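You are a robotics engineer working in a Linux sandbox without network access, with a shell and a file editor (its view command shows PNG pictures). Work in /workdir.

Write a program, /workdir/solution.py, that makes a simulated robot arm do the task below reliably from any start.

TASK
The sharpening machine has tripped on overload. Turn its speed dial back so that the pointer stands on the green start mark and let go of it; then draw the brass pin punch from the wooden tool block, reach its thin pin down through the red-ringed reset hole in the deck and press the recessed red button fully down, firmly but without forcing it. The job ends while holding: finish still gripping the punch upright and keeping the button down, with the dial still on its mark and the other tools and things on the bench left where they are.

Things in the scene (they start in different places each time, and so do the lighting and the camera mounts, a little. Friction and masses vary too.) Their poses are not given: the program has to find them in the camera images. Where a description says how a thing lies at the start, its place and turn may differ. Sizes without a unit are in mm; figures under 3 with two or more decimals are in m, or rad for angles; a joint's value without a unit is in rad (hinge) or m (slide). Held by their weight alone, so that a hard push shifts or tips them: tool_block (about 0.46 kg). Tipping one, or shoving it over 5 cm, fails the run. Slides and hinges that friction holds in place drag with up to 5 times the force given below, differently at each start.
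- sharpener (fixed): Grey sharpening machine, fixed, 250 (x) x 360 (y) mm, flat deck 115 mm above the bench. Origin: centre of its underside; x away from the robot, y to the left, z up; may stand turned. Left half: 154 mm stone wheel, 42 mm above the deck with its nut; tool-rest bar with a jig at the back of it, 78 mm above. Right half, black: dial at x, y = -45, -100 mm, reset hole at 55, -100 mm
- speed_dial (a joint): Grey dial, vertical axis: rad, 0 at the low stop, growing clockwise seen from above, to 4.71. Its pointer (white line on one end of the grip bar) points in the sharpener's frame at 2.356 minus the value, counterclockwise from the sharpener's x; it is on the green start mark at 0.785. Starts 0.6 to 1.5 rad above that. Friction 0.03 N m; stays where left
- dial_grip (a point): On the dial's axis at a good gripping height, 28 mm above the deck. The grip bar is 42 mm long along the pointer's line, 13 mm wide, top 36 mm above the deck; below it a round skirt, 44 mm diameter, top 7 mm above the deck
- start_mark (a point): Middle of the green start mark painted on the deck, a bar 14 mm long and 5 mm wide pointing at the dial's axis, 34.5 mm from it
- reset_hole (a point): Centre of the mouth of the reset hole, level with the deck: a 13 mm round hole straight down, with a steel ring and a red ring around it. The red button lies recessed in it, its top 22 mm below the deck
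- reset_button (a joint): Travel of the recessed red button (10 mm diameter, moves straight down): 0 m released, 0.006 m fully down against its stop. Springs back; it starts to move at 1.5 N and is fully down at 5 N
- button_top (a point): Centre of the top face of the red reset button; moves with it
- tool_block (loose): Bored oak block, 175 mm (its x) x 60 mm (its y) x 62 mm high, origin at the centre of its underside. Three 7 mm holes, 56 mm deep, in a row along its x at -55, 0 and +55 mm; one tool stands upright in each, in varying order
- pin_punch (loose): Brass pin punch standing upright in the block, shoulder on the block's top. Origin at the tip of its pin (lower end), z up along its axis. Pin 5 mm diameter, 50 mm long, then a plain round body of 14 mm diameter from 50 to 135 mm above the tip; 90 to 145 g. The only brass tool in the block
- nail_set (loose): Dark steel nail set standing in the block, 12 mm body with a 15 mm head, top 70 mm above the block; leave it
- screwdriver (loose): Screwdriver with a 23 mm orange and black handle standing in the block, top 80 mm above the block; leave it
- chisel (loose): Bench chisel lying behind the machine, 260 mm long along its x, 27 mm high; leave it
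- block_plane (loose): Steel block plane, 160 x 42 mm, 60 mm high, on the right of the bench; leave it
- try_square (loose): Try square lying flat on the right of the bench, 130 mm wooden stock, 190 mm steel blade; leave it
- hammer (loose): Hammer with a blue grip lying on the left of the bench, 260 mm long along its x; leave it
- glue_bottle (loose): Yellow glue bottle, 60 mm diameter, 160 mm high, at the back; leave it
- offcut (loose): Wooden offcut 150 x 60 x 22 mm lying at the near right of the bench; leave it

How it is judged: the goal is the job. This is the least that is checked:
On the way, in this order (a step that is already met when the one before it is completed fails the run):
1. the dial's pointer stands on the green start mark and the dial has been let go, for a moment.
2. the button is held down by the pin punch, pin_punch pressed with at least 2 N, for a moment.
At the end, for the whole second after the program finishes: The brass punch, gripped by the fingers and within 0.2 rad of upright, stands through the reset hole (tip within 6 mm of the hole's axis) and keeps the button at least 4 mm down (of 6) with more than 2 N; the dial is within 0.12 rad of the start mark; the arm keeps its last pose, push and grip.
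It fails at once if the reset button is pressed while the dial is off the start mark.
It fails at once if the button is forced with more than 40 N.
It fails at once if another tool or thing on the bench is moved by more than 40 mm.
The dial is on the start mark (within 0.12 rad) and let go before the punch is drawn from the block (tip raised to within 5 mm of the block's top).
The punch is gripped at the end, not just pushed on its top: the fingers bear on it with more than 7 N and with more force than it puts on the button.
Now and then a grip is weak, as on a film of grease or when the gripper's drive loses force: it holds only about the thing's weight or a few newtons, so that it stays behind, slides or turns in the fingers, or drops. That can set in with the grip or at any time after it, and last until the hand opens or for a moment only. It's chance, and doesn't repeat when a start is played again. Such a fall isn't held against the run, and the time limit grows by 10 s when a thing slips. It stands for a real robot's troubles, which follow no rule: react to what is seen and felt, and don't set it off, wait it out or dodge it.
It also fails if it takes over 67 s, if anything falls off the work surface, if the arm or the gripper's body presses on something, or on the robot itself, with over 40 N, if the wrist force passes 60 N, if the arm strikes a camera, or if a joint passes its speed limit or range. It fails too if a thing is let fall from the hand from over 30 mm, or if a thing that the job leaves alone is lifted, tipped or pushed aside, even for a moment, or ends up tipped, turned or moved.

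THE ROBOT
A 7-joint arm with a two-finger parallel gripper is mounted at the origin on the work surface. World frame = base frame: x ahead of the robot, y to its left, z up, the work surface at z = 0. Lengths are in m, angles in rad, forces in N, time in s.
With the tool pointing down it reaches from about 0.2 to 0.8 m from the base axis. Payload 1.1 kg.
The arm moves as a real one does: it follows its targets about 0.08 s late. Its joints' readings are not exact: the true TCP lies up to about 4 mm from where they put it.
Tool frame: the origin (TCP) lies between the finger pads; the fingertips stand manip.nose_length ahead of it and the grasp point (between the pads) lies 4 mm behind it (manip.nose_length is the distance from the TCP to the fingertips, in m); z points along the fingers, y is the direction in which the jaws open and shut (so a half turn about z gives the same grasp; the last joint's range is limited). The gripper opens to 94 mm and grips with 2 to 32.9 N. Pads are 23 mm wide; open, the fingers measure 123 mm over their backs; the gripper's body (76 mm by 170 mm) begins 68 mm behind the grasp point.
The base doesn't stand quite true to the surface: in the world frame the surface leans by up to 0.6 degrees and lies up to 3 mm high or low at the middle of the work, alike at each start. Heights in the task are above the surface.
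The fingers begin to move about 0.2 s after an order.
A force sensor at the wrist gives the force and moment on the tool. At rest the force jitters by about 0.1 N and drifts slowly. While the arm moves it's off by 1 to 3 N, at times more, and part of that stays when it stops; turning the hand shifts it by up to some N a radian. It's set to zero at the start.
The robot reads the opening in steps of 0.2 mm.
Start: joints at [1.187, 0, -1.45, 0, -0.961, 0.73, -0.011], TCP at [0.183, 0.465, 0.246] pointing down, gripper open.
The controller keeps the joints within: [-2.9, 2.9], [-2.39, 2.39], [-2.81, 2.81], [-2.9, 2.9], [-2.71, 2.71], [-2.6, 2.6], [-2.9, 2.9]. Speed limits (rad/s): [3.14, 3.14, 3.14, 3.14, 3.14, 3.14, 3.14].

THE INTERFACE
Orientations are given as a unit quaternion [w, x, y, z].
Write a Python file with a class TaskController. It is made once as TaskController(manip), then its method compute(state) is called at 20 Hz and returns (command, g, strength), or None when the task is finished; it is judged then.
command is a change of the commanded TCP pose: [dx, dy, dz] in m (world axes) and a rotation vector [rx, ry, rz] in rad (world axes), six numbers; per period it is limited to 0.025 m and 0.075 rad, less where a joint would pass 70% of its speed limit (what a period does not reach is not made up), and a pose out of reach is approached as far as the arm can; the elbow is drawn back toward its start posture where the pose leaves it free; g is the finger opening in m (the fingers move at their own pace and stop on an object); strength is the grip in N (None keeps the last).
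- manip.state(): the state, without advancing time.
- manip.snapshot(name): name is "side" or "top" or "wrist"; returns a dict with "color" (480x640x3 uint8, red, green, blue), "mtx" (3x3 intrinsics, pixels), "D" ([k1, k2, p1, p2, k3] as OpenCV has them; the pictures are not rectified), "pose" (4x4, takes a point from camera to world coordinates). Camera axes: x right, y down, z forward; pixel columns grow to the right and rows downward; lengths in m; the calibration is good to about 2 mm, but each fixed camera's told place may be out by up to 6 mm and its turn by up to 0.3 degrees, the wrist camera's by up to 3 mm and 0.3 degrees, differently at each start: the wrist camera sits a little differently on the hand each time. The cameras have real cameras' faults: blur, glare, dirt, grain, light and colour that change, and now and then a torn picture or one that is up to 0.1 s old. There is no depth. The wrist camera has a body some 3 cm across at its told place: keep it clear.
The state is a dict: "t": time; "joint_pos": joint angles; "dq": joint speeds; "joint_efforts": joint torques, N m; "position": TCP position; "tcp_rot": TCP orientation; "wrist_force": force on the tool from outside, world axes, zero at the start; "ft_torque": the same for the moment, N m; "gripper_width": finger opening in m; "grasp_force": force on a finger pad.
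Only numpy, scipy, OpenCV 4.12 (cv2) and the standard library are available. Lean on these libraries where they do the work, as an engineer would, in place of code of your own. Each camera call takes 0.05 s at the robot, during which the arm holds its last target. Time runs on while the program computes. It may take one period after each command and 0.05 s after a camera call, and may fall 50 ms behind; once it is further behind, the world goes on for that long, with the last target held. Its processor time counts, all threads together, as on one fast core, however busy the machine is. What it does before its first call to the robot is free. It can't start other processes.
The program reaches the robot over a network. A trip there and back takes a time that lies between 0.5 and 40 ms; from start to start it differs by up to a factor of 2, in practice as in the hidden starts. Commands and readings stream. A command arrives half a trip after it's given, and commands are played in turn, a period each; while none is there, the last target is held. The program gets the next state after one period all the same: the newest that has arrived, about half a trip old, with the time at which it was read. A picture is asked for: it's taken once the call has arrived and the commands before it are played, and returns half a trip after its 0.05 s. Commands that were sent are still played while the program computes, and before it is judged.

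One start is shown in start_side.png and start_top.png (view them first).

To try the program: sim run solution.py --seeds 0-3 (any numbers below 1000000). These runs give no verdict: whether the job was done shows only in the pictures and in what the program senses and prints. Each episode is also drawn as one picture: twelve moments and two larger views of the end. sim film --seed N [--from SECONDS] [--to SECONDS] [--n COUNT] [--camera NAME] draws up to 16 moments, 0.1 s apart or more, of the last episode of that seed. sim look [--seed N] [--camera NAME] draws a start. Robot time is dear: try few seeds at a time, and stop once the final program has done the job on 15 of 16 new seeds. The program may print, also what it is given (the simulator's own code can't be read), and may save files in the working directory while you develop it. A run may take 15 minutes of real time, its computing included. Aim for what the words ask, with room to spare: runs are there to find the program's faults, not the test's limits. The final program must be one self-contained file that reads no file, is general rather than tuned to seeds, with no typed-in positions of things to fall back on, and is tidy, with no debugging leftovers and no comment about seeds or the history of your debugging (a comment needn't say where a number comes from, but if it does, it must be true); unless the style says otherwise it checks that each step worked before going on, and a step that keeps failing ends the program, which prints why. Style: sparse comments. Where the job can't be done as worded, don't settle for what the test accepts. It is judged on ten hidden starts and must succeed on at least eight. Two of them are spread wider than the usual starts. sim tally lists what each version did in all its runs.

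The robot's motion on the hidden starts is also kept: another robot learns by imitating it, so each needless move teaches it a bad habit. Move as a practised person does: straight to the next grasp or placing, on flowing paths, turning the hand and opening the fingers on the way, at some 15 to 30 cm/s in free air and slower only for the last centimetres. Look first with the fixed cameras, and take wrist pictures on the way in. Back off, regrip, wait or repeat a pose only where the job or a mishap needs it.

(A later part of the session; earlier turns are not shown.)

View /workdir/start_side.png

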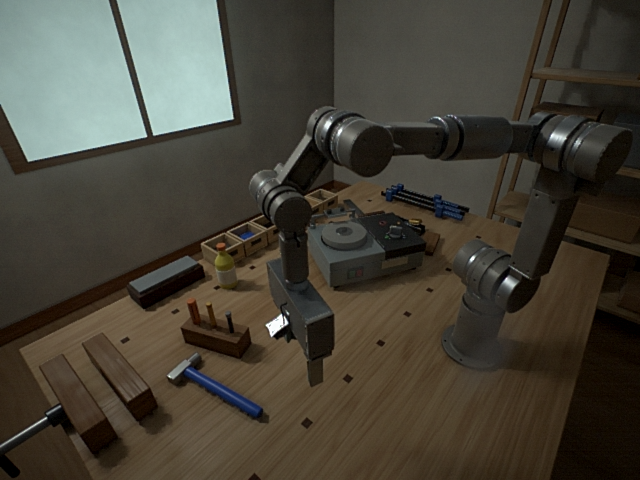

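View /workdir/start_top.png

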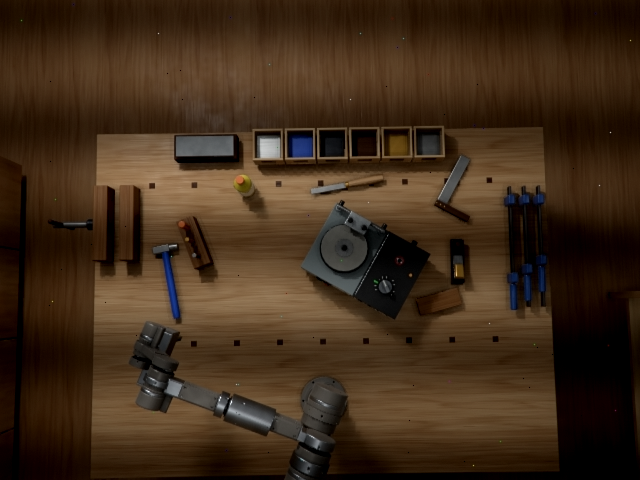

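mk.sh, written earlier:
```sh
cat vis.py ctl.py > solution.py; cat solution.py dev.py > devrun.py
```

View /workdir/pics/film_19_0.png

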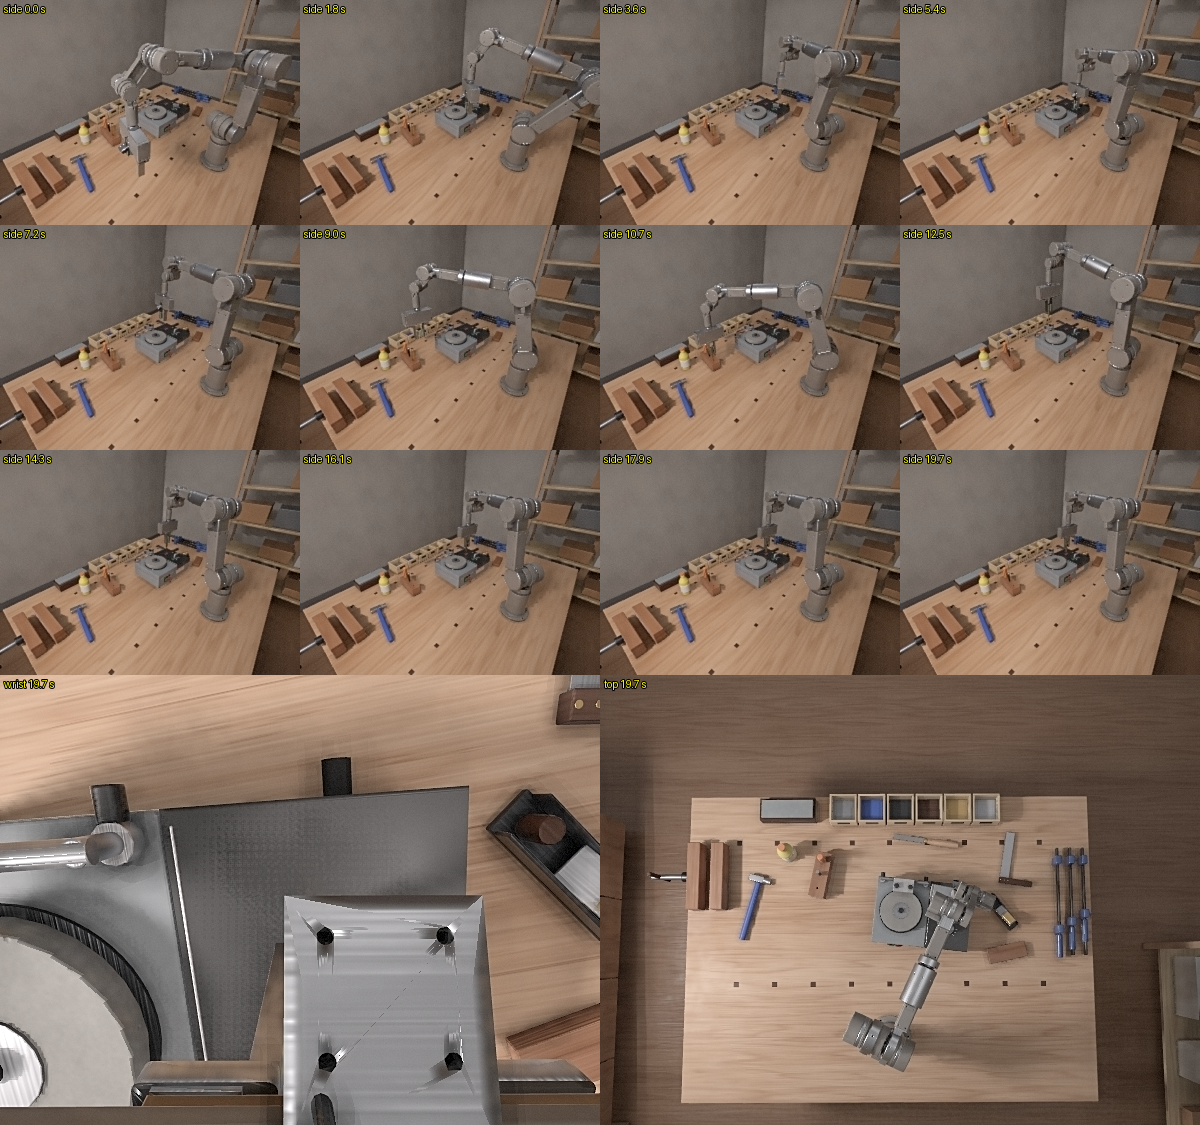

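```bash
cd /workdir; cat > v.py <<'E'
import pickle,glob,numpy as np
from scipy.spatial.transform import Rotation as Rot
np.set_printoptions(precision=4,suppress=True,linewidth=160)
S=[l[0] for f in glob.glob('data/p1_*')+glob.glob('data/r_*') for l in pickle.load(open(f,'rb'))[1]]
q=np.array([s['joint_pos'] for s in S]);p=np.array([s['position'] for s in S])
print(q.min(0),q.max(0))
r=p[:,0]*np.cos(q[:,0])+p[:,1]*np.sin(q[:,0]);print('lat',(-p[:,0]*np.sin(q[:,0])+p[:,1]*np.cos(q[:,0]))[::200])
print(np.linalg.lstsq(q[:,[1,2,4,5]],np.ones(len(q))*np.pi)[0])
a1=q[:,1];a2=a1-q[:,2];a3=a2-q[:,4]
A=np.c_[np.ones(len(q)),*[np.exp(1j*a) for a in(a1,a2,a3)]];y=p[:,2]+1j*r
x=np.linalg.lstsq(A,y)[0];print(x,abs(x),abs(A@x-y).max())
for i in np.argsort(r)[[0,len(r)//2,-1]]:print(r[i],p[i,2],q[i])
E
python3 v.py
```

```text
[-0.585  -0.6047 -1.9025 -0.0024 -1.2286  0.5396 -2.0773] [ 1.1865  0.448  -0.9835  0.0027 -0.7434  0.9562  0.767 ]
lat [0.0053 0.0047 0.0062 0.0062 0.0058 0.0053 0.0053 0.0047]
[ 0.9797 -1.007  -0.9609  1.04  ]
[-0.0275-0.006j   0.3228+0.0046j  0.4114-0.0016j  0.1368-0.0034j] [0.0282 0.3229 0.4114 0.1368] 0.003392895523718267
0.2921919160558454 0.24327721231495333 [ 0.2168 -0.6047 -1.9025  0.0001 -1.2286  0.6129 -0.4857]
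0.4749495631018406 0.236733960592214 [-0.0184 -0.0677 -1.5332  0.0026 -0.9825  0.6943 -0.7553]
0.6530632173751657 0.1911664868539713 [ 0.561   0.4468 -1.0827 -0.0016 -0.7725  0.8376  0.4113]
```

```bash
cd /workdir; cat > ctl.py <<'E'


PERIOD = 0.05
CRUISE = 0.30
LOOK_SPEED = 0.06
ACCELERATION = 0.9
TURN_RATE = 1.3
ARM_SPAN = 0.84
OPENING = 0.032
DIAL_GRIP = 25.0
PUNCH_GRIP = 32.9
PUNCH_TIP = 0.012
BUTTON_DEPTH = 0.022
BUTTON_TRAVEL = 0.006
FIRM = 8.5
BUMP = 12.0
TRIES = 4


class Failure(Exception):
    """The job cannot go on."""


def hand_rotation(heading):
    """Fingers down, with the wrist camera's side facing along heading."""
    return Rotation.from_matrix(turn(heading) @ np.diag([-1.0, 1.0, -1.0]))


def overhead(point, z):
    """The place above a point at height z, or as high as the arm reaches there."""
    ceiling = np.sqrt(max(ARM_SPAN ** 2 - point[0] ** 2 - point[1] ** 2, 0.26 ** 2))
    return np.r_[point[:2], min(z, ceiling)]


def timed_path(corners, swing, speeds, turn_part):
    """Position and share of the hand's swing for each period along a path that rounds its corners."""
    degree = min(2, len(corners) - 1)
    knots = np.r_[[0] * degree, np.linspace(0, 1, len(corners) - degree + 1), [1] * degree]
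    points = BSpline(knots, np.array(corners), degree)(np.linspace(0, 1, 200))
    steps = np.diff(points, axis=0)
    ds = np.linalg.norm(steps, axis=1) + 1e-9
    s = np.r_[0, np.cumsum(ds)]
    u = np.minimum(s / (turn_part * s[-1]), 1)
    share = u * u * (3 - 2 * u)
    bend = np.r_[0, np.linalg.norm(np.diff(steps / ds[:, None], axis=0), axis=1) / ds[1:], 0]
    hand_turn = swing * np.gradient(share, s)
    wrist_turn = hand_turn - np.gradient(np.arctan2(points[:, 1], points[:, 0]), s)
    turning = np.maximum(np.abs(hand_turn), 0.7 * np.abs(wrist_turn))
    first, top, last = speeds
    limit = np.minimum(np.minimum(ACCELERATION / (bend + 1e-6), (TURN_RATE / (turning + 1e-6)) ** 2), top ** 2)
    limit[0], limit[-1] = first ** 2, last ** 2
    speed = np.sqrt(np.min(limit + 2 * ACCELERATION * np.abs(s - s[:, None]), axis=1))
    t = np.r_[0, np.cumsum(2 * ds / (speed[1:] + speed[:-1]))]
    ticks = np.linspace(0, t[-1], int(np.ceil(t[-1] / PERIOD)) + 1)[1:]
    return np.array([np.interp(ticks, t, column) for column in np.c_[points, share].T]).T


class TaskController:
    """The job is one generator that yields a command for each period."""

    def __init__(self, manip):
        self.manip = manip
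        self.job = self.run()
        self.opening, self.strength = OPENING, DIAL_GRIP
        self.speed = 0.0
        self.block = self.order = self.dial_error = None

    def compute(self, state):
        self.state = state
        self.position, self.force = np.array(state["position"]), np.array(state["wrist_force"])
        self.width, self.squeeze = state["gripper_width"], state["grasp_force"]
        try:
            return next(self.job, None)
        except Failure as failure:
            print(f"Stopped: {failure}")
            return None

    def run(self):
        self.take_pose()
        self.survey()
        yield from self.set_dial()
        yield from self.bring_punch()
        yield from self.hold_button()

    # Motion

    def hand_heading(self):
        axes = Rotation.from_quat(self.state["tcp_rot"], scalar_first=True).as_matrix()
        return np.arctan2(-axes[1, 0], -axes[0, 0])

    def take_pose(self):
        self.target, self.heading = self.position, self.hand_heading()
        self.rotation = Rotation.from_quat(self.state["tcp_rot"], scalar_first=True)

    def step(self, target=None, heading=None):
        target = self.target if target is None else np.array(target)
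        self.heading = self.heading if heading is None else heading
        rotation = hand_rotation(self.heading)
        shift = target - self.target
        shift *= 0.024 / max(np.linalg.norm(shift), 0.024)
        command = np.r_[shift, (rotation * self.rotation.inv()).as_rotvec()]
        self.target, self.rotation, self.speed = self.target + shift, rotation, np.linalg.norm(shift) / PERIOD
        return command, self.opening, self.strength

    def wait(self, seconds, until=lambda: False):
        for _ in range(round(seconds / PERIOD)):
            if until():
                return True
            yield self.step()
        return until()

    def glide(self, corners, heading=None, speed=CRUISE, end_speed=0.0, turn_part=1.0, until=lambda: False):
        """Follow a rounded path to its end; False if until cut it short."""
        start = self.heading
        swing = 0.0 if heading is None else heading - start
        for *point, share in timed_path([self.target, *corners], swing, (self.speed, speed, end_speed), turn_part):
            if until():
                return False
            yield self.step(point, start + share * swing)
        return True

    def bumped(self):
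        return np.linalg.norm(self.force) > BUMP

    def arrived(self):
        off = self.position - self.target
        return np.hypot(*off[:2]) < 0.0025 and abs(off[2]) < 0.015 and abs(wrap(self.hand_heading() - self.heading)) < 0.03

    def reach_down(self, corners, heading):
        """Bring the open fingers round something; False if they ran into it."""
        yield from self.glide(corners, heading, speed=0.2, turn_part=0.65, until=self.bumped)
        if not (yield from self.wait(0.5, lambda: self.arrived() or self.bumped())):
            # Motion that the arm could not follow in its period is not made up by itself.
            self.take_pose()
            yield from self.glide(corners[-1:], heading, speed=0.05, until=self.bumped)
        if self.bumped():
            yield self.step(self.position + up(0.003))
            self.speed = 0.0
            return False
        return True

    def close_fingers(self, strength):
        self.opening, self.strength = 0.0, strength
        yield from self.wait(0.8, lambda: self.squeeze > 0.7 * strength)

    # Looking

    def wrist_view(self):
        return View(self.manip.snapshot("wrist"), self.camera_shift)

    def survey(self):
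        for _ in range(TRIES):
            self.top = View(self.manip.snapshot("top"))
            self.machine = find_machine(self.top)
            self.camera_shift = camera_shift(self.manip.snapshot("wrist"))
            if self.machine is not None and self.camera_shift is not None:
                return
        raise Failure("the top camera does not find the sharpener" if self.machine is None
                      else "the wrist camera does not see the hand")

    def locate_block(self):
        for _ in range(TRIES):
            self.block = find_block(View(self.manip.snapshot("side")), self.top)
            if self.block is not None:
                return
            self.top = View(self.manip.snapshot("top"))
        raise Failure("the fixed cameras do not find the tool block")

    def look(self, measure, toward):
        """Take wrist pictures while creeping on, until two agree: a single one may be torn or stale."""
        points = []
        for count in range(5):
            point = measure(self.wrist_view())
            if point is not None:
                if any(np.linalg.norm((point - other) * [1, 1, 0.5]) < 0.0015 for other in points):
                    return True
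                points.append(point)
            way = (toward - self.target) / np.linalg.norm(toward - self.target)
            for _ in range(2):
                yield self.step(self.target + way * LOOK_SPEED * PERIOD if count == 0 else None)
        return False

    def look_from(self, lookout, heading, measure, toward, what):
        """Look from the lookout; should glare or the hand hide the thing, from a little further off."""
        for aside in ([0, 0, 0], [-0.015, -0.03, 0.025], [-0.02, 0.025, 0.04]):
            if any(aside):
                yield from self.glide([Frame(lookout, heading)(aside)], speed=0.15)
            if (yield from self.look(measure, toward)):
                return
        raise Failure(f"the wrist camera does not find {what}")

    def measure_machine(self, view):
        machine = fit_machine(view, self.machine)
        if machine is None:
            return None
        self.machine, self.dial_error = machine, pointer_error(view, machine)
        return machine(HOLE)

    def measure_block(self, view):
        fit = fit_block(view, self.block, self.order)
        if fit is None:
            self.order = None
            return None
        self.block, self.order = fit
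        return self.punch_foot()

    def punch_foot(self):
        return self.block([SLOTS[self.order.index("punch")], 0, 0])

    def look_at_machine(self, via, heading):
        lookout = self.machine(DIAL) - 0.04 * ahead(heading) + up(0.14)
        back = (self.target - lookout) * [1, 1, 0]
        via = via or [lookout + 0.05 * back / np.linalg.norm(back) + up(0.03)]
        yield from self.glide([*via, lookout], heading, end_speed=LOOK_SPEED)
        yield from self.look_from(lookout, heading, self.measure_machine, self.machine(DIAL),
                                  "the start mark and the reset hole")

    # The dial

    def set_dial(self):
        yield from self.look_at_machine([], self.machine.yaw + 0.8)
        for _ in range(TRIES):
            if (yield from self.turn_dial()):
                return
            print("The dial did not feel square in the fingers; looking at it")
            dial = self.machine(DIAL)
            yield from self.look_at_machine([dial + up(0.055), dial + up(0.1)], self.heading)
            if self.dial_error is not None and abs(self.dial_error) < 0.06:
                return
        raise Failure("the dial does not come to its start mark")

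    def turn_dial(self):
        """True if the pads lay flat on the bar, in line with the mark, when they let go."""
        dial = self.machine(DIAL)
        on_mark = self.machine.yaw + np.pi / 2
        # Unseen, the bar is met at the middle of its range; the closing jaws square it.
        heading = on_mark - (1.05 if self.dial_error is None else self.dial_error)
        if not (yield from self.reach_down([dial + up(0.085), dial + up(0.055), dial + up(0.024)], heading)):
            return False
        self.opening, self.strength = 0.0, DIAL_GRIP
        yield self.step()
        if self.block is None:
            self.locate_block()
        yield from self.close_fingers(DIAL_GRIP)
        count = max(6, int(np.ceil(1.5 * abs(on_mark - heading) / TURN_RATE / PERIOD)))
        for u in np.linspace(0, 1, count + 1)[1:]:
            give = np.sign(self.force) * np.maximum(np.abs(self.force) - 6, 0) * 0.00003
            yield self.step(self.target + give, heading + (on_mark - heading) * u * u * (3 - 2 * u))
        self.opening, square = OPENING, False
        for _ in range(20):
            if self.width > 0.017 and self.squeeze < 0.5:
                break
            if self.squeeze > 0.5 * DIAL_GRIP:
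                square = 0.012 < self.width < 0.0137 and abs(wrap(self.hand_heading() - on_mark)) < 0.04
            yield self.step()
        return square

    # The punch

    def holding(self):
        return 0.011 < self.width < 0.016

    def bring_punch(self):
        for _ in range(TRIES):
            yield from self.look_at_block()
            if (yield from self.grip_punch()) and (yield from self.carry_punch()):
                return
            if np.hypot(*(self.position - self.punch_foot())[:2]) > 0.02:
                raise Failure("the punch fell out of the fingers on the way")
            print("The punch stayed behind; gripping it again")
            self.opening = OPENING
            yield from self.wait(0.6, lambda: self.width > 0.02)
        raise Failure("the punch does not come out of the block")

    def look_at_block(self):
        lookout = self.block([-0.045, -0.07, 0.23])
        via = [overhead(self.target, 0.175)] if self.target[2] < 0.16 else []
        if np.linalg.norm(lookout - self.target) > 0.2:
            via += [overhead(self.target, 0.25), overhead((self.target + lookout) / 2, 0.25)]
        elif via:
            via += [overhead(self.target, 0.22)]
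        yield from self.glide([*via, lookout], self.block.yaw, end_speed=LOOK_SPEED)
        self.order = None
        yield from self.look_from(lookout, self.block.yaw, self.measure_block, self.block([0, 0, 0.18]),
                                  "the tools in the block")

    def grip_height(self):
        """Deep on the punch, unless the gripper's body would then come down on the sharpener's tool rest."""
        rest = self.machine(grid(np.linspace(0.06, 0.15, 10), np.linspace(-0.01, 0.18, 20), [0.0]))
        offsets = np.abs((rest - self.punch_foot()) @ turn(self.block.yaw))
        return 0.127 if np.any((offsets[:, 0] < 0.05) & (offsets[:, 1] < 0.097)) else 0.108

    def grip_punch(self):
        foot, height = self.punch_foot(), self.grip_height()
        if not (yield from self.reach_down([foot + up(0.195), foot + up(0.165), foot + up(height)], self.block.yaw)):
            return False
        yield from self.close_fingers(PUNCH_GRIP)
        for _ in range(2):
            if self.holding() and self.squeeze < 0.7 * PUNCH_GRIP:
                print("The grip is weak; gripping again")
                yield from self.regrip(0.024)
        self.tip_drop = self.position[2] - foot[2] - PUNCH_TIP
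        return self.holding()

    def regrip(self, opening):
        self.opening = opening
        yield from self.wait(0.2)
        yield from self.close_fingers(PUNCH_GRIP)
        yield from self.wait(0.1)

    def carry_punch(self):
        """Draw the punch and bring it over the hole, high enough to clear things even if it has slid down."""
        def lost():
            return not self.holding()
        start, hole = self.target, self.machine(HOLE)
        over_hole = hole + up(self.tip_drop + 0.025)
        path = [overhead(start, 0.2), overhead(start, 0.32), overhead(hole, 0.32), over_hole]
        return ((yield from self.glide([start + up(0.04)], speed=0.12, end_speed=0.12, until=lost))
                and (yield from self.glide(path, end_speed=0.04, until=lost)))

    # The button

    def hold_button(self):
        offsets = iter([0.004 * ahead(angle) for angle in np.pi / 4 * np.array([0, 4, 2, 6, 1, 5, 3, 7])])
        aim, slips, self.unloaded = self.machine(HOLE), 0, None
        while True:
            outcome = yield from self.press(aim)
            if outcome == "down":
                return
            if not self.holding():
                raise Failure("the punch is no longer between the fingers")
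            if outcome == "slipping":
                slips += 1
                if slips > TRIES:
                    raise Failure("the punch keeps sliding in the fingers")
                print("The punch slides in the fingers; gripping it again")
                yield from self.ease_off()
                yield from self.regrip(0.014 + 0.005 * slips)
            else:
                offset = next(offsets, None)
                if offset is None:
                    raise Failure("the pin does not go into the reset hole")
                print("The pin met the deck; trying beside it")
                aim = self.machine(HOLE) + offset
                clear = self.position[2] + 0.005
                yield from self.glide([overhead(self.target, clear), overhead(aim, clear)], speed=0.05)

    def ease_off(self):
        floor = self.target[2]
        while self.force[2] - self.unloaded > 1.5 and self.target[2] < floor + BUTTON_TRAVEL:
            yield self.step(self.target + up(0.02 * PERIOD))

    def press(self, aim):
        """Lower the punch until it bears firmly: "down" after the button's soft travel, "blocked" without it."""
        touch_height = aim[2] - BUTTON_DEPTH + self.tip_drop
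        readings, touched = [], None
        while touched is None:
            readings.append(self.force[2])
            zero = np.median(readings) if self.unloaded is None else self.unloaded
            if self.force[2] - zero > 1.8 or self.position[2] < touch_height - 0.006:
                touched, self.unloaded = self.position[2], zero
                yield self.step(np.r_[self.target[:2], touched - 0.0035])
                continue
            speed = np.interp(self.target[2] - touch_height, [0.0, 0.008], [0.02, 0.04])
            off = (aim - self.position) * [1, 1, 0]
            steer = 0.15 * off * (len(readings) > 4 and np.linalg.norm(off) > 0.001)
            yield self.step(self.target + steer - up(speed * PERIOD))
        steady = 0
        while steady < 6:
            load = self.force[2] - self.unloaded
            if not self.holding() or touched - self.position[2] > 2 * BUTTON_TRAVEL:
                return "slipping"
            steady = steady + 1 if FIRM <= load <= 2 * FIRM else 0
            speed = np.interp(load, [5.5, 7.0, FIRM + 1, 1.6 * FIRM, 3 * FIRM], [0.005, 0.002, 0.0, 0.0, -0.006])
            yield self.step(self.target - up(speed * PERIOD))
        if self.squeeze < 0.7 * PUNCH_GRIP:
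            return "slipping"
        return "down" if touched - self.position[2] > 0.002 else "blocked"
E
python3 - <<'E'
s=open('dev.py').read()
s=s.replace("            _p.dump","""            try:
                G=np.array([(l[0]['grasp_force'],l[0]['gripper_width']) for l in s.log if 'carry' in l[3] or 'press' in l[3]])
                print('load %.1f'%(s.force[2]-s.unloaded),'depth %.1f'%(1e3*(s.machine(HOLE)[2]+s.tip_drop-s.position[2])),'Fxy',s.force[:2].round(1),'minsq %.1f'%G[:,0].min(),'w',(G[:,1].min()*1e3).round(1),(G[:,1].max()*1e3).round(1),'pics',len(s.pics),'drop %.3f'%s.tip_drop,'hole',s.machine(HOLE).round(3),'foot',s.punch_foot().round(3))
            except Exception as e: print(e)
            _p.dump""")
s=s.replace("'shift',s.camera_shift,","")
open('dev.py','w').write(s)
E
sh mk.sh; sim run devrun.py --seeds 1-4
```

```text
seed 1: ran (16.01 s, 0.12 s of it while the program computed)
  peaks (forces smoothed over 0.04 s; joint_speed as a share of its limit): {'wrist_N': 8.59, 'joint_speed': 0.59}
  printed:
    key 5984 t 14.7 dial 0.8100000000000014 ('punch', 'screwdriver', 'nail_set')
    load 9.1 depth 31.0 Fxy [-0.9  1.9] minsq 32.8 w 13.3 13.3 pics 7 drop 0.096 hole [ 0.539 -0.03   0.115] foot [ 0.516  0.378 -0.002]
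seed 2: ran (18.34 s, 0.13 s of it while the program computed)
  peaks (forces smoothed over 0.04 s; joint_speed as a share of its limit): {'wrist_N': 9.73, 'joint_speed': 0.57}
  printed:
    key 7374 t 17.0 dial 0.9400000000000015 ('nail_set', 'punch', 'screwdriver')
    load 8.8 depth 29.0 Fxy [-1.4  1. ] minsq 32.9 w 13.3 13.3 pics 7 drop 0.096 hole [ 0.67  -0.226  0.114] foot [ 0.566  0.353 -0.002]
seed 3: ran (19.18 s, 0.23 s of it while the program computed)
  peaks (forces smoothed over 0.04 s; joint_speed as a share of its limit): {'wrist_N': 7.57, 'joint_speed': 0.59}
  printed:
    key 0397 t 17.9 dial 1.2000000000000017 ('screwdriver', 'punch', 'nail_set')
    load 9.0 depth 29.1 Fxy [-0.9 -0. ] minsq 32.9 w 13.3 13.3 pics 8 drop 0.096 hole [ 0.637 -0.245  0.114] foot [ 0.451  0.339 -0.002]
seed 4: ran (15.8 s, 0.23 s of it while the program computed)
  peaks (forces smoothed over 0.04 s; joint_speed as a share of its limit): {'wrist_N': 8.08, 'joint_speed': 0.58}
  printed:
    key 7015 t 14.5 dial 0.7600000000000013 ('nail_set', 'screwdriver', 'punch')
    load 9.1 depth 28.1 Fxy [-0.7  0.2] minsq 32.9 w 13.3 13.3 pics 7 drop 0.096 hole [ 0.556 -0.106  0.113] foot [ 0.602  0.257 -0.001]
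seed 1 drawn, picture: /workdir/pics/film_23_1.png
seed 2 drawn, picture: /workdir/pics/film_23_2.png
seed 3 drawn, picture: /workdir/pics/film_23_3.png
seed 4 drawn, picture: /workdir/pics/film_23_4.png
4 run
```

```bash
cd /workdir; python3 lg.py 5984 11 15 2| cut -c1-150; sim run devrun.py --seeds 5-10 | grep -v drawn
```

```text
11.07 ng_punch/carry_punch/glide [531.5 130.1 325.9] [-1.6 48.7 11.5] 0.002 F [-1.7  0.3 -0.1] w 13.3 g 32.8
11.17 ng_punch/carry_punch/glide [533.2 100.7 323.6] [-1.5 48.2 14.7] 0.002 F [-0.7  0.0 -1.0] w 13.3 g 32.8
11.27 ng_punch/carry_punch/glide [535.0  71.5 319.7] [-1.3 47.2 19.3] 0.002 F [ 0.0  0.1 -0.6] w 13.3 g 32.8
11.37 ng_punch/carry_punch/glide [536.6  42.7 313.4] [-1.2 44.5 26.3] 0.001 F [0.1 0.5 0.2] w 13.3 g 32.8
11.47 ng_punch/carry_punch/glide [537.3  14.9 303.2] [-1.6 34.7 33.3] 0.001 F [ 0.3 -0.4 -1.2] w 13.3 g 32.8
11.57 ng_punch/carry_punch/glide [537.7  -9.1 288.9] [-1.6 19.4 37.5] -0.001 F [-0.7 -1.1 -1.0] w 13.3 g 32.8
11.67 ng_punch/carry_punch/glide [538.6 -24.6 272.6] [-0.8  5.8 33.6] -0.003 F [-1.1 -1.5 -1.2] w 13.3 g 32.8
11.77 hold_button/press [538.6 -31.0 256.9] [-0.8 -0.5 23.1] -0.004 F [-0.6 -0.5 -0.8] w 13.3 g 32.8
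11.87 hold_button/press [539.0 -31.7 245.1] [-0.4 -1.3 15.3] -0.002 F [-0.8  0.1 -0.9] w 13.3 g 32.8
11.97 hold_button/press [539.4 -31.8 237.9] [-0.1 -1.5 12.0] -0.002 F [-0.0 -0.5 -0.9] w 13.3 g 32.8
12.07 hold_button/press [539.7 -31.8 232.2] [ 0.3 -1.9 10.3] -0.002 F [-0.2  0.1 -1.1] w 13.3 g 32.8
12.17 hold_button/press [539.6 -31.8 226.8] [ 0.3 -2.3  9.0] -0.002 F [-0.4  0.3 -1.2] w 13.3 g 32.8
12.27 hold_button/press [539.4 -31.8 222.0] [ 0.1 -2.7  8.1] -0.002 F [-0.4  0.3 -1.2] w 13.3 g 32.8
12.37 hold_button/press [539.3 -31.8 217.5] [-0.0 -3.1  7.7] -0.002 F [-0.5 -0.2 -1.0] w 13.3 g 32.8
12.47 hold_button/press [539.3 -31.8 213.3] [-0.1 -3.5  7.5] -0.004 F [-0.6  0.1 -0.5] w 13.3 g 32.8
12.57 hold_button/press [539.4 -30.8 209.2] [ 0.0 -2.5  7.4] -0.003 F [-0.3 -0.0 -0.6] w 13.3 g 32.8
12.67 hold_button/press [539.5 -29.1 205.1] [ 0.1 -0.6  7.3] -0.002 F [-0.3  0.0 -0.4] w 13.3 g 32.8
12.77 hold_button/press [539.5 -28.5 201.1] [0.2 0.6 7.1] -0.001 F [-0.8 -0.3 -0.5] w 13.3 g 32.8
12.87 hold_button/press [539.5 -28.4 197.1] [0.2 1.2 6.2] -0.001 F [-0.1 -0.0 -1.1] w 13.3 g 32.8
12.97 hold_button/press [539.5 -28.4 193.4] [0.2 1.9 4.9] -0.001 F [-0.3  0.1 -0.7] w 13.3 g 32.8
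13.07 hold_button/press [539.5 -28.4 190.6] [0.2 2.5 4.1] 0.001 F [-0.4 -0.0 -0.9] w 13.3 g 32.8
13.17 hold_button/press [539.6 -28.4 188.5] [0.3 3.1 4.0] 0.002 F [-0.5  0.2 -0.6] w 13.3 g 32.8
13.27 hold_button/press [539.7 -28.4 186.6] [0.4 3.7 4.1] 0.004 F [-0.1  0.3 -0.8] w 13.3 g 32.8
13.37 hold_button/press [539.8 -28.4 185.0] [0.7 4.0 3.5] 0.005 F [-0.5  0.3  1.4] w 13.3 g 32.8
13.47 hold_button/press [539.8 -29.1 183.4] [0.7 3.3 2.4] 0.005 F [-0.7  0.5  2.2] w 13.3 g 32.8
13.57 hold_button/press [539.8 -29.9 182.7] [0.7 2.5 2.2] 0.003 F [-0.5  0.9  2.6] w 13.3 g 32.8
13.67 hold_button/press [539.9 -30.7 182.2] [0.7 1.7 2.3] 0.002 F [-0.3  1.1  2.7] w 13.3 g 32.9
13.77 hold_button/press [539.8 -31.2 181.6] [0.6 1.2 2.2] 0.001 F [-0.3  1.2  3.0] w 13.3 g 32.9
13.87 hold_button/press [539.8 -31.5 181.1] [0.6 1.0 2.1] 0.000 F [-0.3  1.6  3.2] w 13.3 g 32.9
13.97 hold_button/press [539.7 -31.6 180.5] [0.5 0.9 2.0] 0.000 F [-0.5  1.7  3.6] w 13.3 g 32.9
14.07 hold_button/press [539.7 -31.6 180.0] [0.5 0.8 1.9] 0.000 F [-0.6  1.6  5.2] w 13.3 g 32.9
14.17 hold_button/press [539.9 -31.6 179.9] [0.7 0.8 2.1] 0.000 F [-0.6  1.8  6.7] w 13.3 g 32.9
14.27 hold_button/press [540.0 -31.6 179.9] [0.9 0.8 2.2] 0.000 F [-0.8  1.8  7.4] w 13.3 g 32.9
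14.37 hold_button/press [540.1 -31.6 179.9] [0.9 0.8 2.3] 0.000 F [-0.9  1.9  7.7] w 13.3 g 32.9
14.47 hold_button/press [540.1 -31.7 179.8] [1.0 0.8 2.3] 0.000 F [-1.0  2.0  8.0] w 13.3 g 32.9
14.57 hold_button/press [540.2 -31.7 179.8] [1.0 0.8 2.3] 0.000 F [-1.1  1.9  8.2] w 13.3 g 32.9
14.67  [540.2 -31.7 179.8] [1.0 0.8 2.4] 0.000 F [-0.9  1.9  8.3] w 13.3 g 32.9
seed 5: ran (17.99 s, 0.18 s of it while the program computed)
  peaks (forces smoothed over 0.04 s; joint_speed as a share of its limit): {'wrist_N': 7.5, 'joint_speed': 0.59}
  printed:
    The punch slides in the fingers; gripping it again
    Stopped: the punch is no longer between the fingers
    key 6002 t 16.7 dial 0.6100000000000012 ('nail_set', 'screwdriver', 'punch')
    load 1.4 depth 34.9 Fxy [ 0.4 -0.2] minsq 0.0 w 13.3 17.5 pics 7 drop 0.096 hole [ 0.6   -0.208  0.114] foot [ 0.633  0.229 -0.003]
seed 6: ran (16.36 s, 0.17 s of it while the program computed)
  peaks (forces smoothed over 0.04 s; joint_speed as a share of its limit): {'wrist_N': 7.66, 'joint_speed': 0.59}
  printed:
    key 3150 t 15.0 dial 1.3400000000000019 ('nail_set', 'screwdriver', 'punch')
    load 9.1 depth 29.8 Fxy [-0.5 -0.5] minsq 32.9 w 13.3 13.3 pics 7 drop 0.115 hole [ 0.513 -0.128  0.114] foot [ 0.587  0.234 -0.002]
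seed 7: ran (17.01 s, 0.07 s of it while the program computed)
  peaks (forces smoothed over 0.04 s; joint_speed as a share of its limit): {'wrist_N': 7.88, 'joint_speed': 0.53}
  printed:
    key 2897 t 15.7 dial 0.7900000000000014 ('nail_set', 'punch', 'screwdriver')
    load 9.1 depth 30.1 Fxy [-0.8 -0.3] minsq 32.9 w 13.3 13.3 pics 7 drop 0.096 hole [ 0.523 -0.179  0.113] foot [ 0.459  0.398 -0.003]
seed 8: ran (17.17 s, 0.2 s of it while the program computed)
  peaks (forces smoothed over 0.04 s; joint_speed as a share of its limit): {'wrist_N': 8.13, 'joint_speed': 0.59}
  printed:
    key 7966 t 15.8 dial 1.0200000000000016 ('nail_set', 'screwdriver', 'punch')
    load 9.1 depth 31.5 Fxy [-0.9  1.2] minsq 32.9 w 13.3 13.3 pics 7 drop 0.096 hole [ 0.518 -0.127  0.114] foot [ 0.546  0.388 -0.004]
seed 9: ran (16.47 s, 0.18 s of it while the program computed)
  peaks (forces smoothed over 0.04 s; joint_speed as a share of its limit): {'wrist_N': 8.41, 'joint_speed': 0.6}
  printed:
    key 6315 t 15.2 dial 0.8500000000000014 ('punch', 'nail_set', 'screwdriver')
    load 9.1 depth 27.5 Fxy [-1.2 -1.3] minsq 32.9 w 13.3 13.3 pics 7 drop 0.096 hole [ 0.551 -0.158  0.115] foot [0.496 0.327 0.001]
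seed 10: ran (18.09 s, 0.17 s of it while the program computed)
  peaks (forces smoothed over 0.04 s; joint_speed as a share of its limit): {'wrist_N': 7.08, 'joint_speed': 0.59}
  printed:
    The punch slides in the fingers; gripping it again
    Stopped: the punch is no longer between the fingers
    key 2714 t 16.8 dial 0.7100000000000013 ('screwdriver', 'punch', 'nail_set')
    load 0.8 depth 33.5 Fxy [ 0.2 -0.1] minsq 0.0 w 13.3 17.0 pics 7 drop 0.096 hole [ 0.562 -0.121  0.113] foot [ 0.485  0.417 -0.003]
6 run
```

```bash
cd /workdir; python3 lg.py 6002 14.2 17 | cut -c1-150;echo; python3 lg.py 2714 14.2 17 | cut -c1-150; sim film --seed 5 --from 15 --to 18 --n 8 --camera side
```

```text
14.22 hold_button/press [ 600.2 -207.5  181.9] [0.4 0.0 2.3] -0.000 F [ 0.1 -0.1  2.1] w 13.3 g 32.9
14.27 hold_button/press [ 600.2 -207.5  181.7] [0.5 0.0 2.3] -0.000 F [ 0.3 -0.2  2.1] w 13.3 g 32.9
14.32 hold_button/press [ 600.2 -207.5  181.4] [0.5 0.0 2.2] -0.000 F [ 0.3 -0.2  2.4] w 13.3 g 32.9
14.37 hold_button/press [ 600.2 -207.5  181.1] [0.4 0.0 2.2] -0.000 F [ 0.2 -0.2  2.4] w 13.3 g 32.9
14.42 hold_button/press [ 600.2 -207.5  180.8] [0.4 0.0 2.1] -0.000 F [ 0.4 -0.2  2.7] w 13.3 g 32.9
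14.47 hold_button/press [ 600.2 -207.5  180.5] [0.4 0.0 2.1] -0.000 F [ 0.3 -0.2  2.7] w 13.3 g 32.9
14.52 hold_button/press [ 600.2 -207.5  180.2] [0.4 0.0 2.0] -0.000 F [ 0.2 -0.1  3.0] w 13.3 g 32.9
14.57 hold_button/press [ 600.1 -207.5  179.9] [0.4 0.0 2.0] -0.000 F [ 0.3 -0.2  3.1] w 13.3 g 32.9
14.62 hold_button/press [ 600.1 -207.5  179.7] [0.4 0.0 2.0] -0.000 F [ 0.3 -0.2  3.3] w 13.3 g 32.9
14.67 hold_button/press [ 600.1 -207.5  179.4] [0.4 0.0 2.0] -0.000 F [ 0.3 -0.2  3.5] w 13.3 g 32.9
14.72 hold_button/press [ 600.1 -207.5  179.1] [0.4 0.0 1.9] -0.000 F [ 0.4 -0.2  3.6] w 13.3 g 32.9
14.77 hold_button/press [ 600.1 -207.5  178.9] [0.4 0.0 2.0] -0.000 F [ 0.3 -0.2  4.1] w 13.3 g 32.9
14.82 hold_button/press [ 600.1 -207.5  178.7] [0.4 0.0 2.0] -0.000 F [ 0.3 -0.3  4.1] w 13.3 g 32.9
14.87 hold_button/press [ 600.1 -207.5  178.4] [0.4 0.0 2.0] -0.000 F [ 0.3 -0.3  4.2] w 13.3 g 32.9
14.92 hold_button/press [ 600.1 -207.5  178.1] [0.3 0.0 1.9] -0.000 F [ 0.4 -0.2  4.2] w 13.3 g 32.9
14.97 hold_button/press [ 600.0 -207.5  177.8] [0.3 0.1 1.8] -0.000 F [ 0.3 -0.2  4.2] w 13.3 g 32.9
15.02 hold_button/press [ 600.0 -207.4  177.4] [0.2 0.1 1.7] -0.000 F [ 0.3 -0.1  4.3] w 13.3 g 32.9
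15.07 hold_button/press [ 599.9 -207.4  177.1] [0.2 0.1 1.7] -0.000 F [ 0.2 -0.2  4.1] w 13.3 g 32.9
15.12 hold_button/press [ 599.9 -207.4  176.8] [0.2 0.1 1.6] -0.000 F [ 0.2 -0.2  4.0] w 13.3 g 32.9
15.17 hold_button/press [ 599.9 -207.4  176.5] [0.1 0.1 1.6] -0.000 F [ 0.2 -0.3  4.1] w 13.3 g 32.9
15.22 hold_button/press [ 599.9 -207.4  176.3] [0.1 0.1 1.6] -0.000 F [ 0.0 -0.3  4.1] w 13.3 g 32.9
15.27 hold_button/press [ 599.9 -207.4  176.0] [0.1 0.1 1.6] -0.000 F [ 0.1 -0.2  4.0] w 13.3 g 32.9
15.32 hold_button/press [ 599.8 -207.4  175.8] [0.1 0.1 1.6] -0.000 F [ 0.2 -0.3  4.0] w 13.3 g 32.9
15.37 hold_button/press [ 599.8 -207.4  175.5] [0.1 0.1 1.5] -0.000 F [ 0.4 -0.2  4.0] w 13.3 g 32.9
15.42 hold_button/press [ 599.8 -207.4  175.2] [0.0 0.1 1.5] -0.000 F [ 0.3 -0.3  3.9] w 13.3 g 32.9
15.47 hold_button/press [ 599.8 -207.4  175.0] [0.0 0.2 1.5] -0.000 F [ 0.1 -0.1  4.0] w 13.3 g 32.9
15.52 hold_button/press [ 599.8 -207.4  174.7] [0.0 0.2 1.5] -0.000 F [ 0.1 -0.3  3.9] w 13.3 g 32.9
15.57 hold_button/press [ 599.7 -207.4  174.5] [-0.0  0.2  1.5] -0.000 F [ 0.2 -0.2  3.9] w 13.3 g 32.9
15.62 hold_button/press [ 599.9 -207.4  174.2] [0.1 0.1 1.5] -0.000 F [0.3 0.0 3.8] w 13.3 g 32.9
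15.67 hold_button/press [ 600.0 -207.4  174.0] [0.2 0.1 1.6] -0.000 F [ 0.4 -0.4  4.0] w 13.3 g 32.9
15.72 hold_button/press [ 600.0 -207.4  173.8] [0.2 0.1 1.6] -0.000 F [ 0.3 -0.2  4.0] w 13.3 g 32.9
15.77 hold_button/press [ 600.0 -207.4  173.5] [0.2 0.1 1.6] -0.000 F [ 0.3 -0.3  4.0] w 13.3 g 32.9
15.82 hold_button/press [ 600.0 -207.4  173.3] [0.2 0.1 1.6] -0.000 F [ 0.4 -0.3  4.1] w 13.3 g 32.9
15.87 hold_button/press [ 599.9 -207.4  173.0] [0.2 0.1 1.6] -0.000 F [ 0.4 -0.4  4.1] w 13.3 g 32.9
15.92 hold_button/press [ 599.9 -207.4  172.8] [0.2 0.1 1.6] -0.000 F [ 0.1 -0.3  4.0] w 13.3 g 32.9
15.97 hold_button/press [ 599.9 -207.4  172.5] [0.1 0.1 1.6] -0.000 F [ 0.2 -0.3  4.0] w 13.3 g 32.9
16.02 hold_button/ease_off [ 599.9 -207.4  172.2] [0.1 0.1 0.3] -0.000 F [ 0.3 -0.3  4.1] w 13.3 g 32.9
16.07 hold_button/ease_off [ 599.9 -207.4  172.0] [ 0.1  0.1 -1.0] -0.000 F [ 0.2 -0.3  4.1] w 13.3 g 32.9
16.12 hold_button/ease_off [ 599.8 -207.4  171.9] [ 0.1  0.1 -2.0] -0.000 F [ 0.3 -0.3  3.7] w 13.3 g 32.9
16.17 hold_button/ease_off [ 599.8 -207.4  171.9] [ 0.1  0.1 -3.1] -0.000 F [ 0.3 -0.3  3.7] w 13.3 g 32.9
16.22 hold_button/ease_off [ 599.8 -207.4  171.9] [ 0.1  0.1 -4.0] -0.000 F [ 0.3 -0.3  3.7] w 13.3 g 32.9
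16.27 hold_button/ease_off [ 599.7 -207.3  171.9] [-0.1  0.2 -5.0] -0.000 F [ 0.7 -0.5  3.7] w 13.3 g 32.9
16.32 hold_button/regrip/wait [ 599.0 -207.1  171.9] [-0.7  0.4 -5.1] -0.000 F [ 0.3 -0.5  3.4] w 13.3 g 32.9
16.37 hold_button/regrip/wait [ 598.6 -206.9  172.0] [-1.2  0.6 -5.0] -0.000 F [ 0.2 -0.4  2.8] w 13.3 g 32.9
16.42 hold_button/regrip/wait [ 598.7 -207.0  172.7] [-1.0  0.5 -4.2] -0.000 F [ 0.2 -0.6  2.9] w 13.3 g 32.9
16.47 hold_button/regrip/wait [ 599.0 -207.1  173.5] [-0.7  0.4 -3.4] -0.000 F [ 0.2 -0.2  2.5] w 13.3 g 32.9
16.52 hold_button/regrip/wait [ 599.1 -207.1  174.0] [-0.7  0.4 -2.9] -0.000 F [ 0.0 -0.4  2.1] w 13.3 g 32.9
16.57 hold_button/regrip/wait [ 599.1 -207.1  174.4] [-0.6  0.4 -2.6] -0.000 F [ 0.9 -0.2 -0.1] w 14.8 g 0.0
16.62 hold_button/press [ 599.1 -207.1  174.6] [-0.6  0.4  3.5] -0.000 F [ 0.4 -0.2 -0.0] w 17.5 g 0.0
16.67  [ 599.2 -207.2  174.8] [-0.6  0.4  3.7] -0.000 F [ 0.4 -0.2  0.1] w 18.5 g 0.0

14.20 hold_button/press [ 562.4 -120.8  183.1] [0.6 0.2 2.3] 0.000 F [0.0 0.1 2.1] w 13.3 g 27.2
14.25 hold_button/press [ 562.5 -120.8  182.8] [0.6 0.2 2.3] 0.000 F [0.2 0.2 2.3] w 13.3 g 27.2
14.30 hold_button/press [ 562.5 -120.8  182.6] [0.6 0.2 2.3] 0.000 F [0.0 0.5 2.5] w 13.3 g 27.2
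14.35 hold_button/press [ 562.5 -120.8  182.4] [0.6 0.2 2.3] 0.000 F [0.0 0.4 2.6] w 13.3 g 27.2
14.40 hold_button/press [ 562.5 -120.8  182.1] [0.6 0.2 2.3] 0.000 F [-0.1  0.3  2.6] w 13.3 g 27.2
14.45 hold_button/press [ 562.4 -120.8  181.7] [0.6 0.2 2.2] 0.000 F [-0.0  0.1  2.6] w 13.3 g 27.2
14.50 hold_button/press [ 562.3 -120.8  181.4] [0.5 0.2 2.1] 0.000 F [0.1 0.1 2.5] w 13.3 g 27.2
14.55 hold_button/press [ 562.3 -120.7  181.0] [0.4 0.2 2.0] 0.000 F [-0.1  0.1  2.5] w 13.3 g 27.2
14.60 hold_button/press [ 562.2 -120.7  180.7] [0.3 0.3 1.9] 0.000 F [0.2 0.1 2.4] w 13.3 g 27.2
14.65 hold_button/press [ 562.2 -120.7  180.3] [0.3 0.3 1.8] 0.000 F [0.0 0.3 2.6] w 13.3 g 27.2
14.70 hold_button/press [ 562.1 -120.7  180.0] [0.3 0.3 1.7] 0.000 F [0.0 0.2 2.5] w 13.3 g 27.2
14.75 hold_button/press [ 562.1 -120.7  179.8] [0.2 0.3 1.7] 0.000 F [0.0 0.3 2.6] w 13.3 g 27.2
14.80 hold_button/press [ 562.1 -120.7  179.5] [0.2 0.3 1.7] 0.000 F [0.0 0.2 2.3] w 13.3 g 27.2
14.85 hold_button/press [ 562.1 -120.7  179.2] [0.2 0.3 1.7] 0.000 F [0.1 0.2 2.5] w 13.3 g 27.2
14.90 hold_button/press [ 562.1 -120.7  179.0] [0.2 0.3 1.7] 0.000 F [0.2 0.2 2.5] w 13.3 g 27.2
14.95 hold_button/press [ 562.1 -120.7  178.7] [0.2 0.3 1.7] 0.000 F [ 0.1 -0.0  2.5] w 13.3 g 27.2
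15.00 hold_button/press [ 562.1 -120.4  178.5] [0.3 0.5 1.6] 0.000 F [ 0.2 -0.1  2.4] w 13.3 g 27.2
15.05 hold_button/press [ 562.2 -120.4  178.2] [0.3 0.6 1.7] 0.000 F [ 0.2 -0.1  2.6] w 13.3 g 27.2
15.10 hold_button/press [ 562.2 -120.4  178.0] [0.3 0.6 1.7] 0.000 F [ 0.3 -0.2  2.5] w 13.3 g 27.2
15.15 hold_button/press [ 562.2 -120.4  177.7] [0.3 0.6 1.7] 0.000 F [ 0.3 -0.2  2.5] w 13.3 g 27.2
15.20 hold_button/press [ 562.1 -120.4  177.4] [0.3 0.6 1.6] 0.000 F [ 0.1 -0.1  2.6] w 13.3 g 27.2
15.25 hold_button/press [ 562.1 -120.4  177.2] [0.3 0.6 1.6] 0.000 F [ 0.0 -0.1  2.5] w 13.3 g 27.2
15.30 hold_button/press [ 562.1 -120.4  176.9] [0.3 0.6 1.6] 0.000 F [-0.0 -0.2  2.4] w 13.3 g 27.2
15.35 hold_button/press [ 562.1 -120.4  176.7] [0.3 0.6 1.6] 0.000 F [ 0.1 -0.2  2.6] w 13.3 g 27.2
15.40 hold_button/press [ 562.1 -120.4  176.4] [0.3 0.6 1.6] 0.000 F [ 0.1 -0.2  2.5] w 13.3 g 27.2
15.45 hold_button/press [ 562.1 -120.4  176.2] [0.2 0.6 1.6] 0.000 F [ 0.0 -0.2  2.7] w 13.3 g 27.2
15.50 hold_button/press [ 562.1 -120.4  175.9] [0.2 0.6 1.6] 0.000 F [ 0.2 -0.2  2.5] w 13.3 g 27.2
15.55 hold_button/press [ 562.1 -120.4  175.7] [0.2 0.6 1.6] 0.000 F [ 0.3 -0.2  2.5] w 13.3 g 27.2
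15.60 hold_button/press [ 562.1 -120.4  175.4] [0.2 0.6 1.6] 0.000 F [ 0.1 -0.3  2.6] w 13.3 g 27.2
15.65 hold_button/press [ 562.1 -120.4  175.2] [0.2 0.6 1.6] 0.000 F [ 0.2 -0.3  2.6] w 13.3 g 27.2
15.70 hold_button/press [ 562.1 -120.4  174.9] [0.2 0.6 1.6] 0.000 F [ 0.0 -0.4  2.6] w 13.3 g 27.2
15.75 hold_button/press [ 562.1 -120.4  174.7] [0.2 0.6 1.6] 0.000 F [ 0.1 -0.4  2.6] w 13.3 g 27.2
15.80 hold_button/press [ 562.1 -120.4  174.4] [0.2 0.6 1.6] 0.000 F [ 0.3 -0.3  2.5] w 13.3 g 27.2
15.85 hold_button/press [ 562.1 -120.4  174.2] [0.2 0.6 1.6] 0.000 F [ 0.3 -0.3  2.5] w 13.3 g 27.2
15.90 hold_button/press [ 562.1 -120.4  173.9] [0.2 0.6 1.6] 0.000 F [ 0.1 -0.4  2.5] w 13.3 g 27.2
15.95 hold_button/press [ 562.1 -120.4  173.7] [0.2 0.6 1.6] 0.000 F [ 0.2 -0.3  2.5] w 13.3 g 27.2
16.00 hold_button/press [ 562.1 -120.4  173.4] [0.2 0.6 1.6] 0.000 F [ 0.2 -0.5  2.7] w 13.3 g 27.2
16.05 hold_button/press [ 562.1 -120.4  173.2] [0.2 0.6 1.6] 0.000 F [ 0.2 -0.4  2.8] w 13.3 g 27.2
16.10 hold_button/ease_off [ 562.1 -120.4  172.9] [0.2 0.6 0.4] 0.000 F [ 0.2 -0.5  2.7] w 13.3 g 27.2
16.15 hold_button/ease_off [ 562.1 -120.4  172.7] [ 0.2  0.6 -0.9] 0.000 F [ 0.3 -0.5  2.7] w 13.3 g 27.2
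16.20 hold_button/ease_off [ 562.1 -120.4  172.5] [ 0.2  0.6 -2.0] 0.000 F [-0.0 -0.4  2.4] w 13.3 g 27.2
16.25 hold_button/ease_off [ 562.1 -120.4  172.5] [ 0.2  0.6 -3.0] 0.000 F [ 0.2 -0.4  2.6] w 13.3 g 27.2
16.30 hold_button/ease_off [ 562.1 -120.4  172.5] [ 0.2  0.6 -4.0] 0.000 F [ 0.2 -0.3  2.5] w 13.3 g 27.2
16.35 hold_button/ease_off [ 562.0 -120.4  172.5] [ 0.2  0.6 -5.0] 0.000 F [ 0.5 -0.6  2.4] w 13.3 g 27.2
16.40 hold_button/regrip/wait [ 561.4 -120.3  172.5] [-0.4  0.7 -5.0] 0.000 F [ 0.1 -0.4  2.2] w 13.3 g 27.2
16.45 hold_button/regrip/wait [ 560.9 -120.1  172.5] [-1.0  0.8 -5.0] 0.000 F [ 0.1 -0.6  1.9] w 13.3 g 27.2
16.50 hold_button/regrip/wait [ 560.9 -120.1  173.1] [-1.0  0.9 -4.4] 0.000 F [ 0.3 -0.7  1.7] w 13.3 g 27.2
16.55 hold_button/regrip/wait [ 561.2 -120.2  173.9] [-0.6  0.8 -3.7] 0.000 F [ 0.1 -0.4  1.5] w 13.3 g 27.2
16.60 hold_button/regrip/wait [ 561.5 -120.3  174.5] [-0.4  0.7 -3.1] 0.000 F [ 0.1 -0.3  1.1] w 13.3 g 27.2
16.65 hold_button/regrip/wait [ 561.4 -120.2  174.9] [-0.4  0.7 -2.6] 0.000 F [ 0.1 -0.3  0.8] w 13.5 g 9.4
16.70 hold_button/press [ 561.4 -120.2  175.2] [-0.5  0.8  3.5] 0.000 F [0.0 0.0 0.0] w 17.0 g 0.0
16.75  [ 561.4 -120.2  175.4] [-0.5  0.8  3.7] 0.000 F [ 0.2 -0.1 -0.1] w 18.2 g 0.0
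picture: /workdir/pics/part_0_5.png
```

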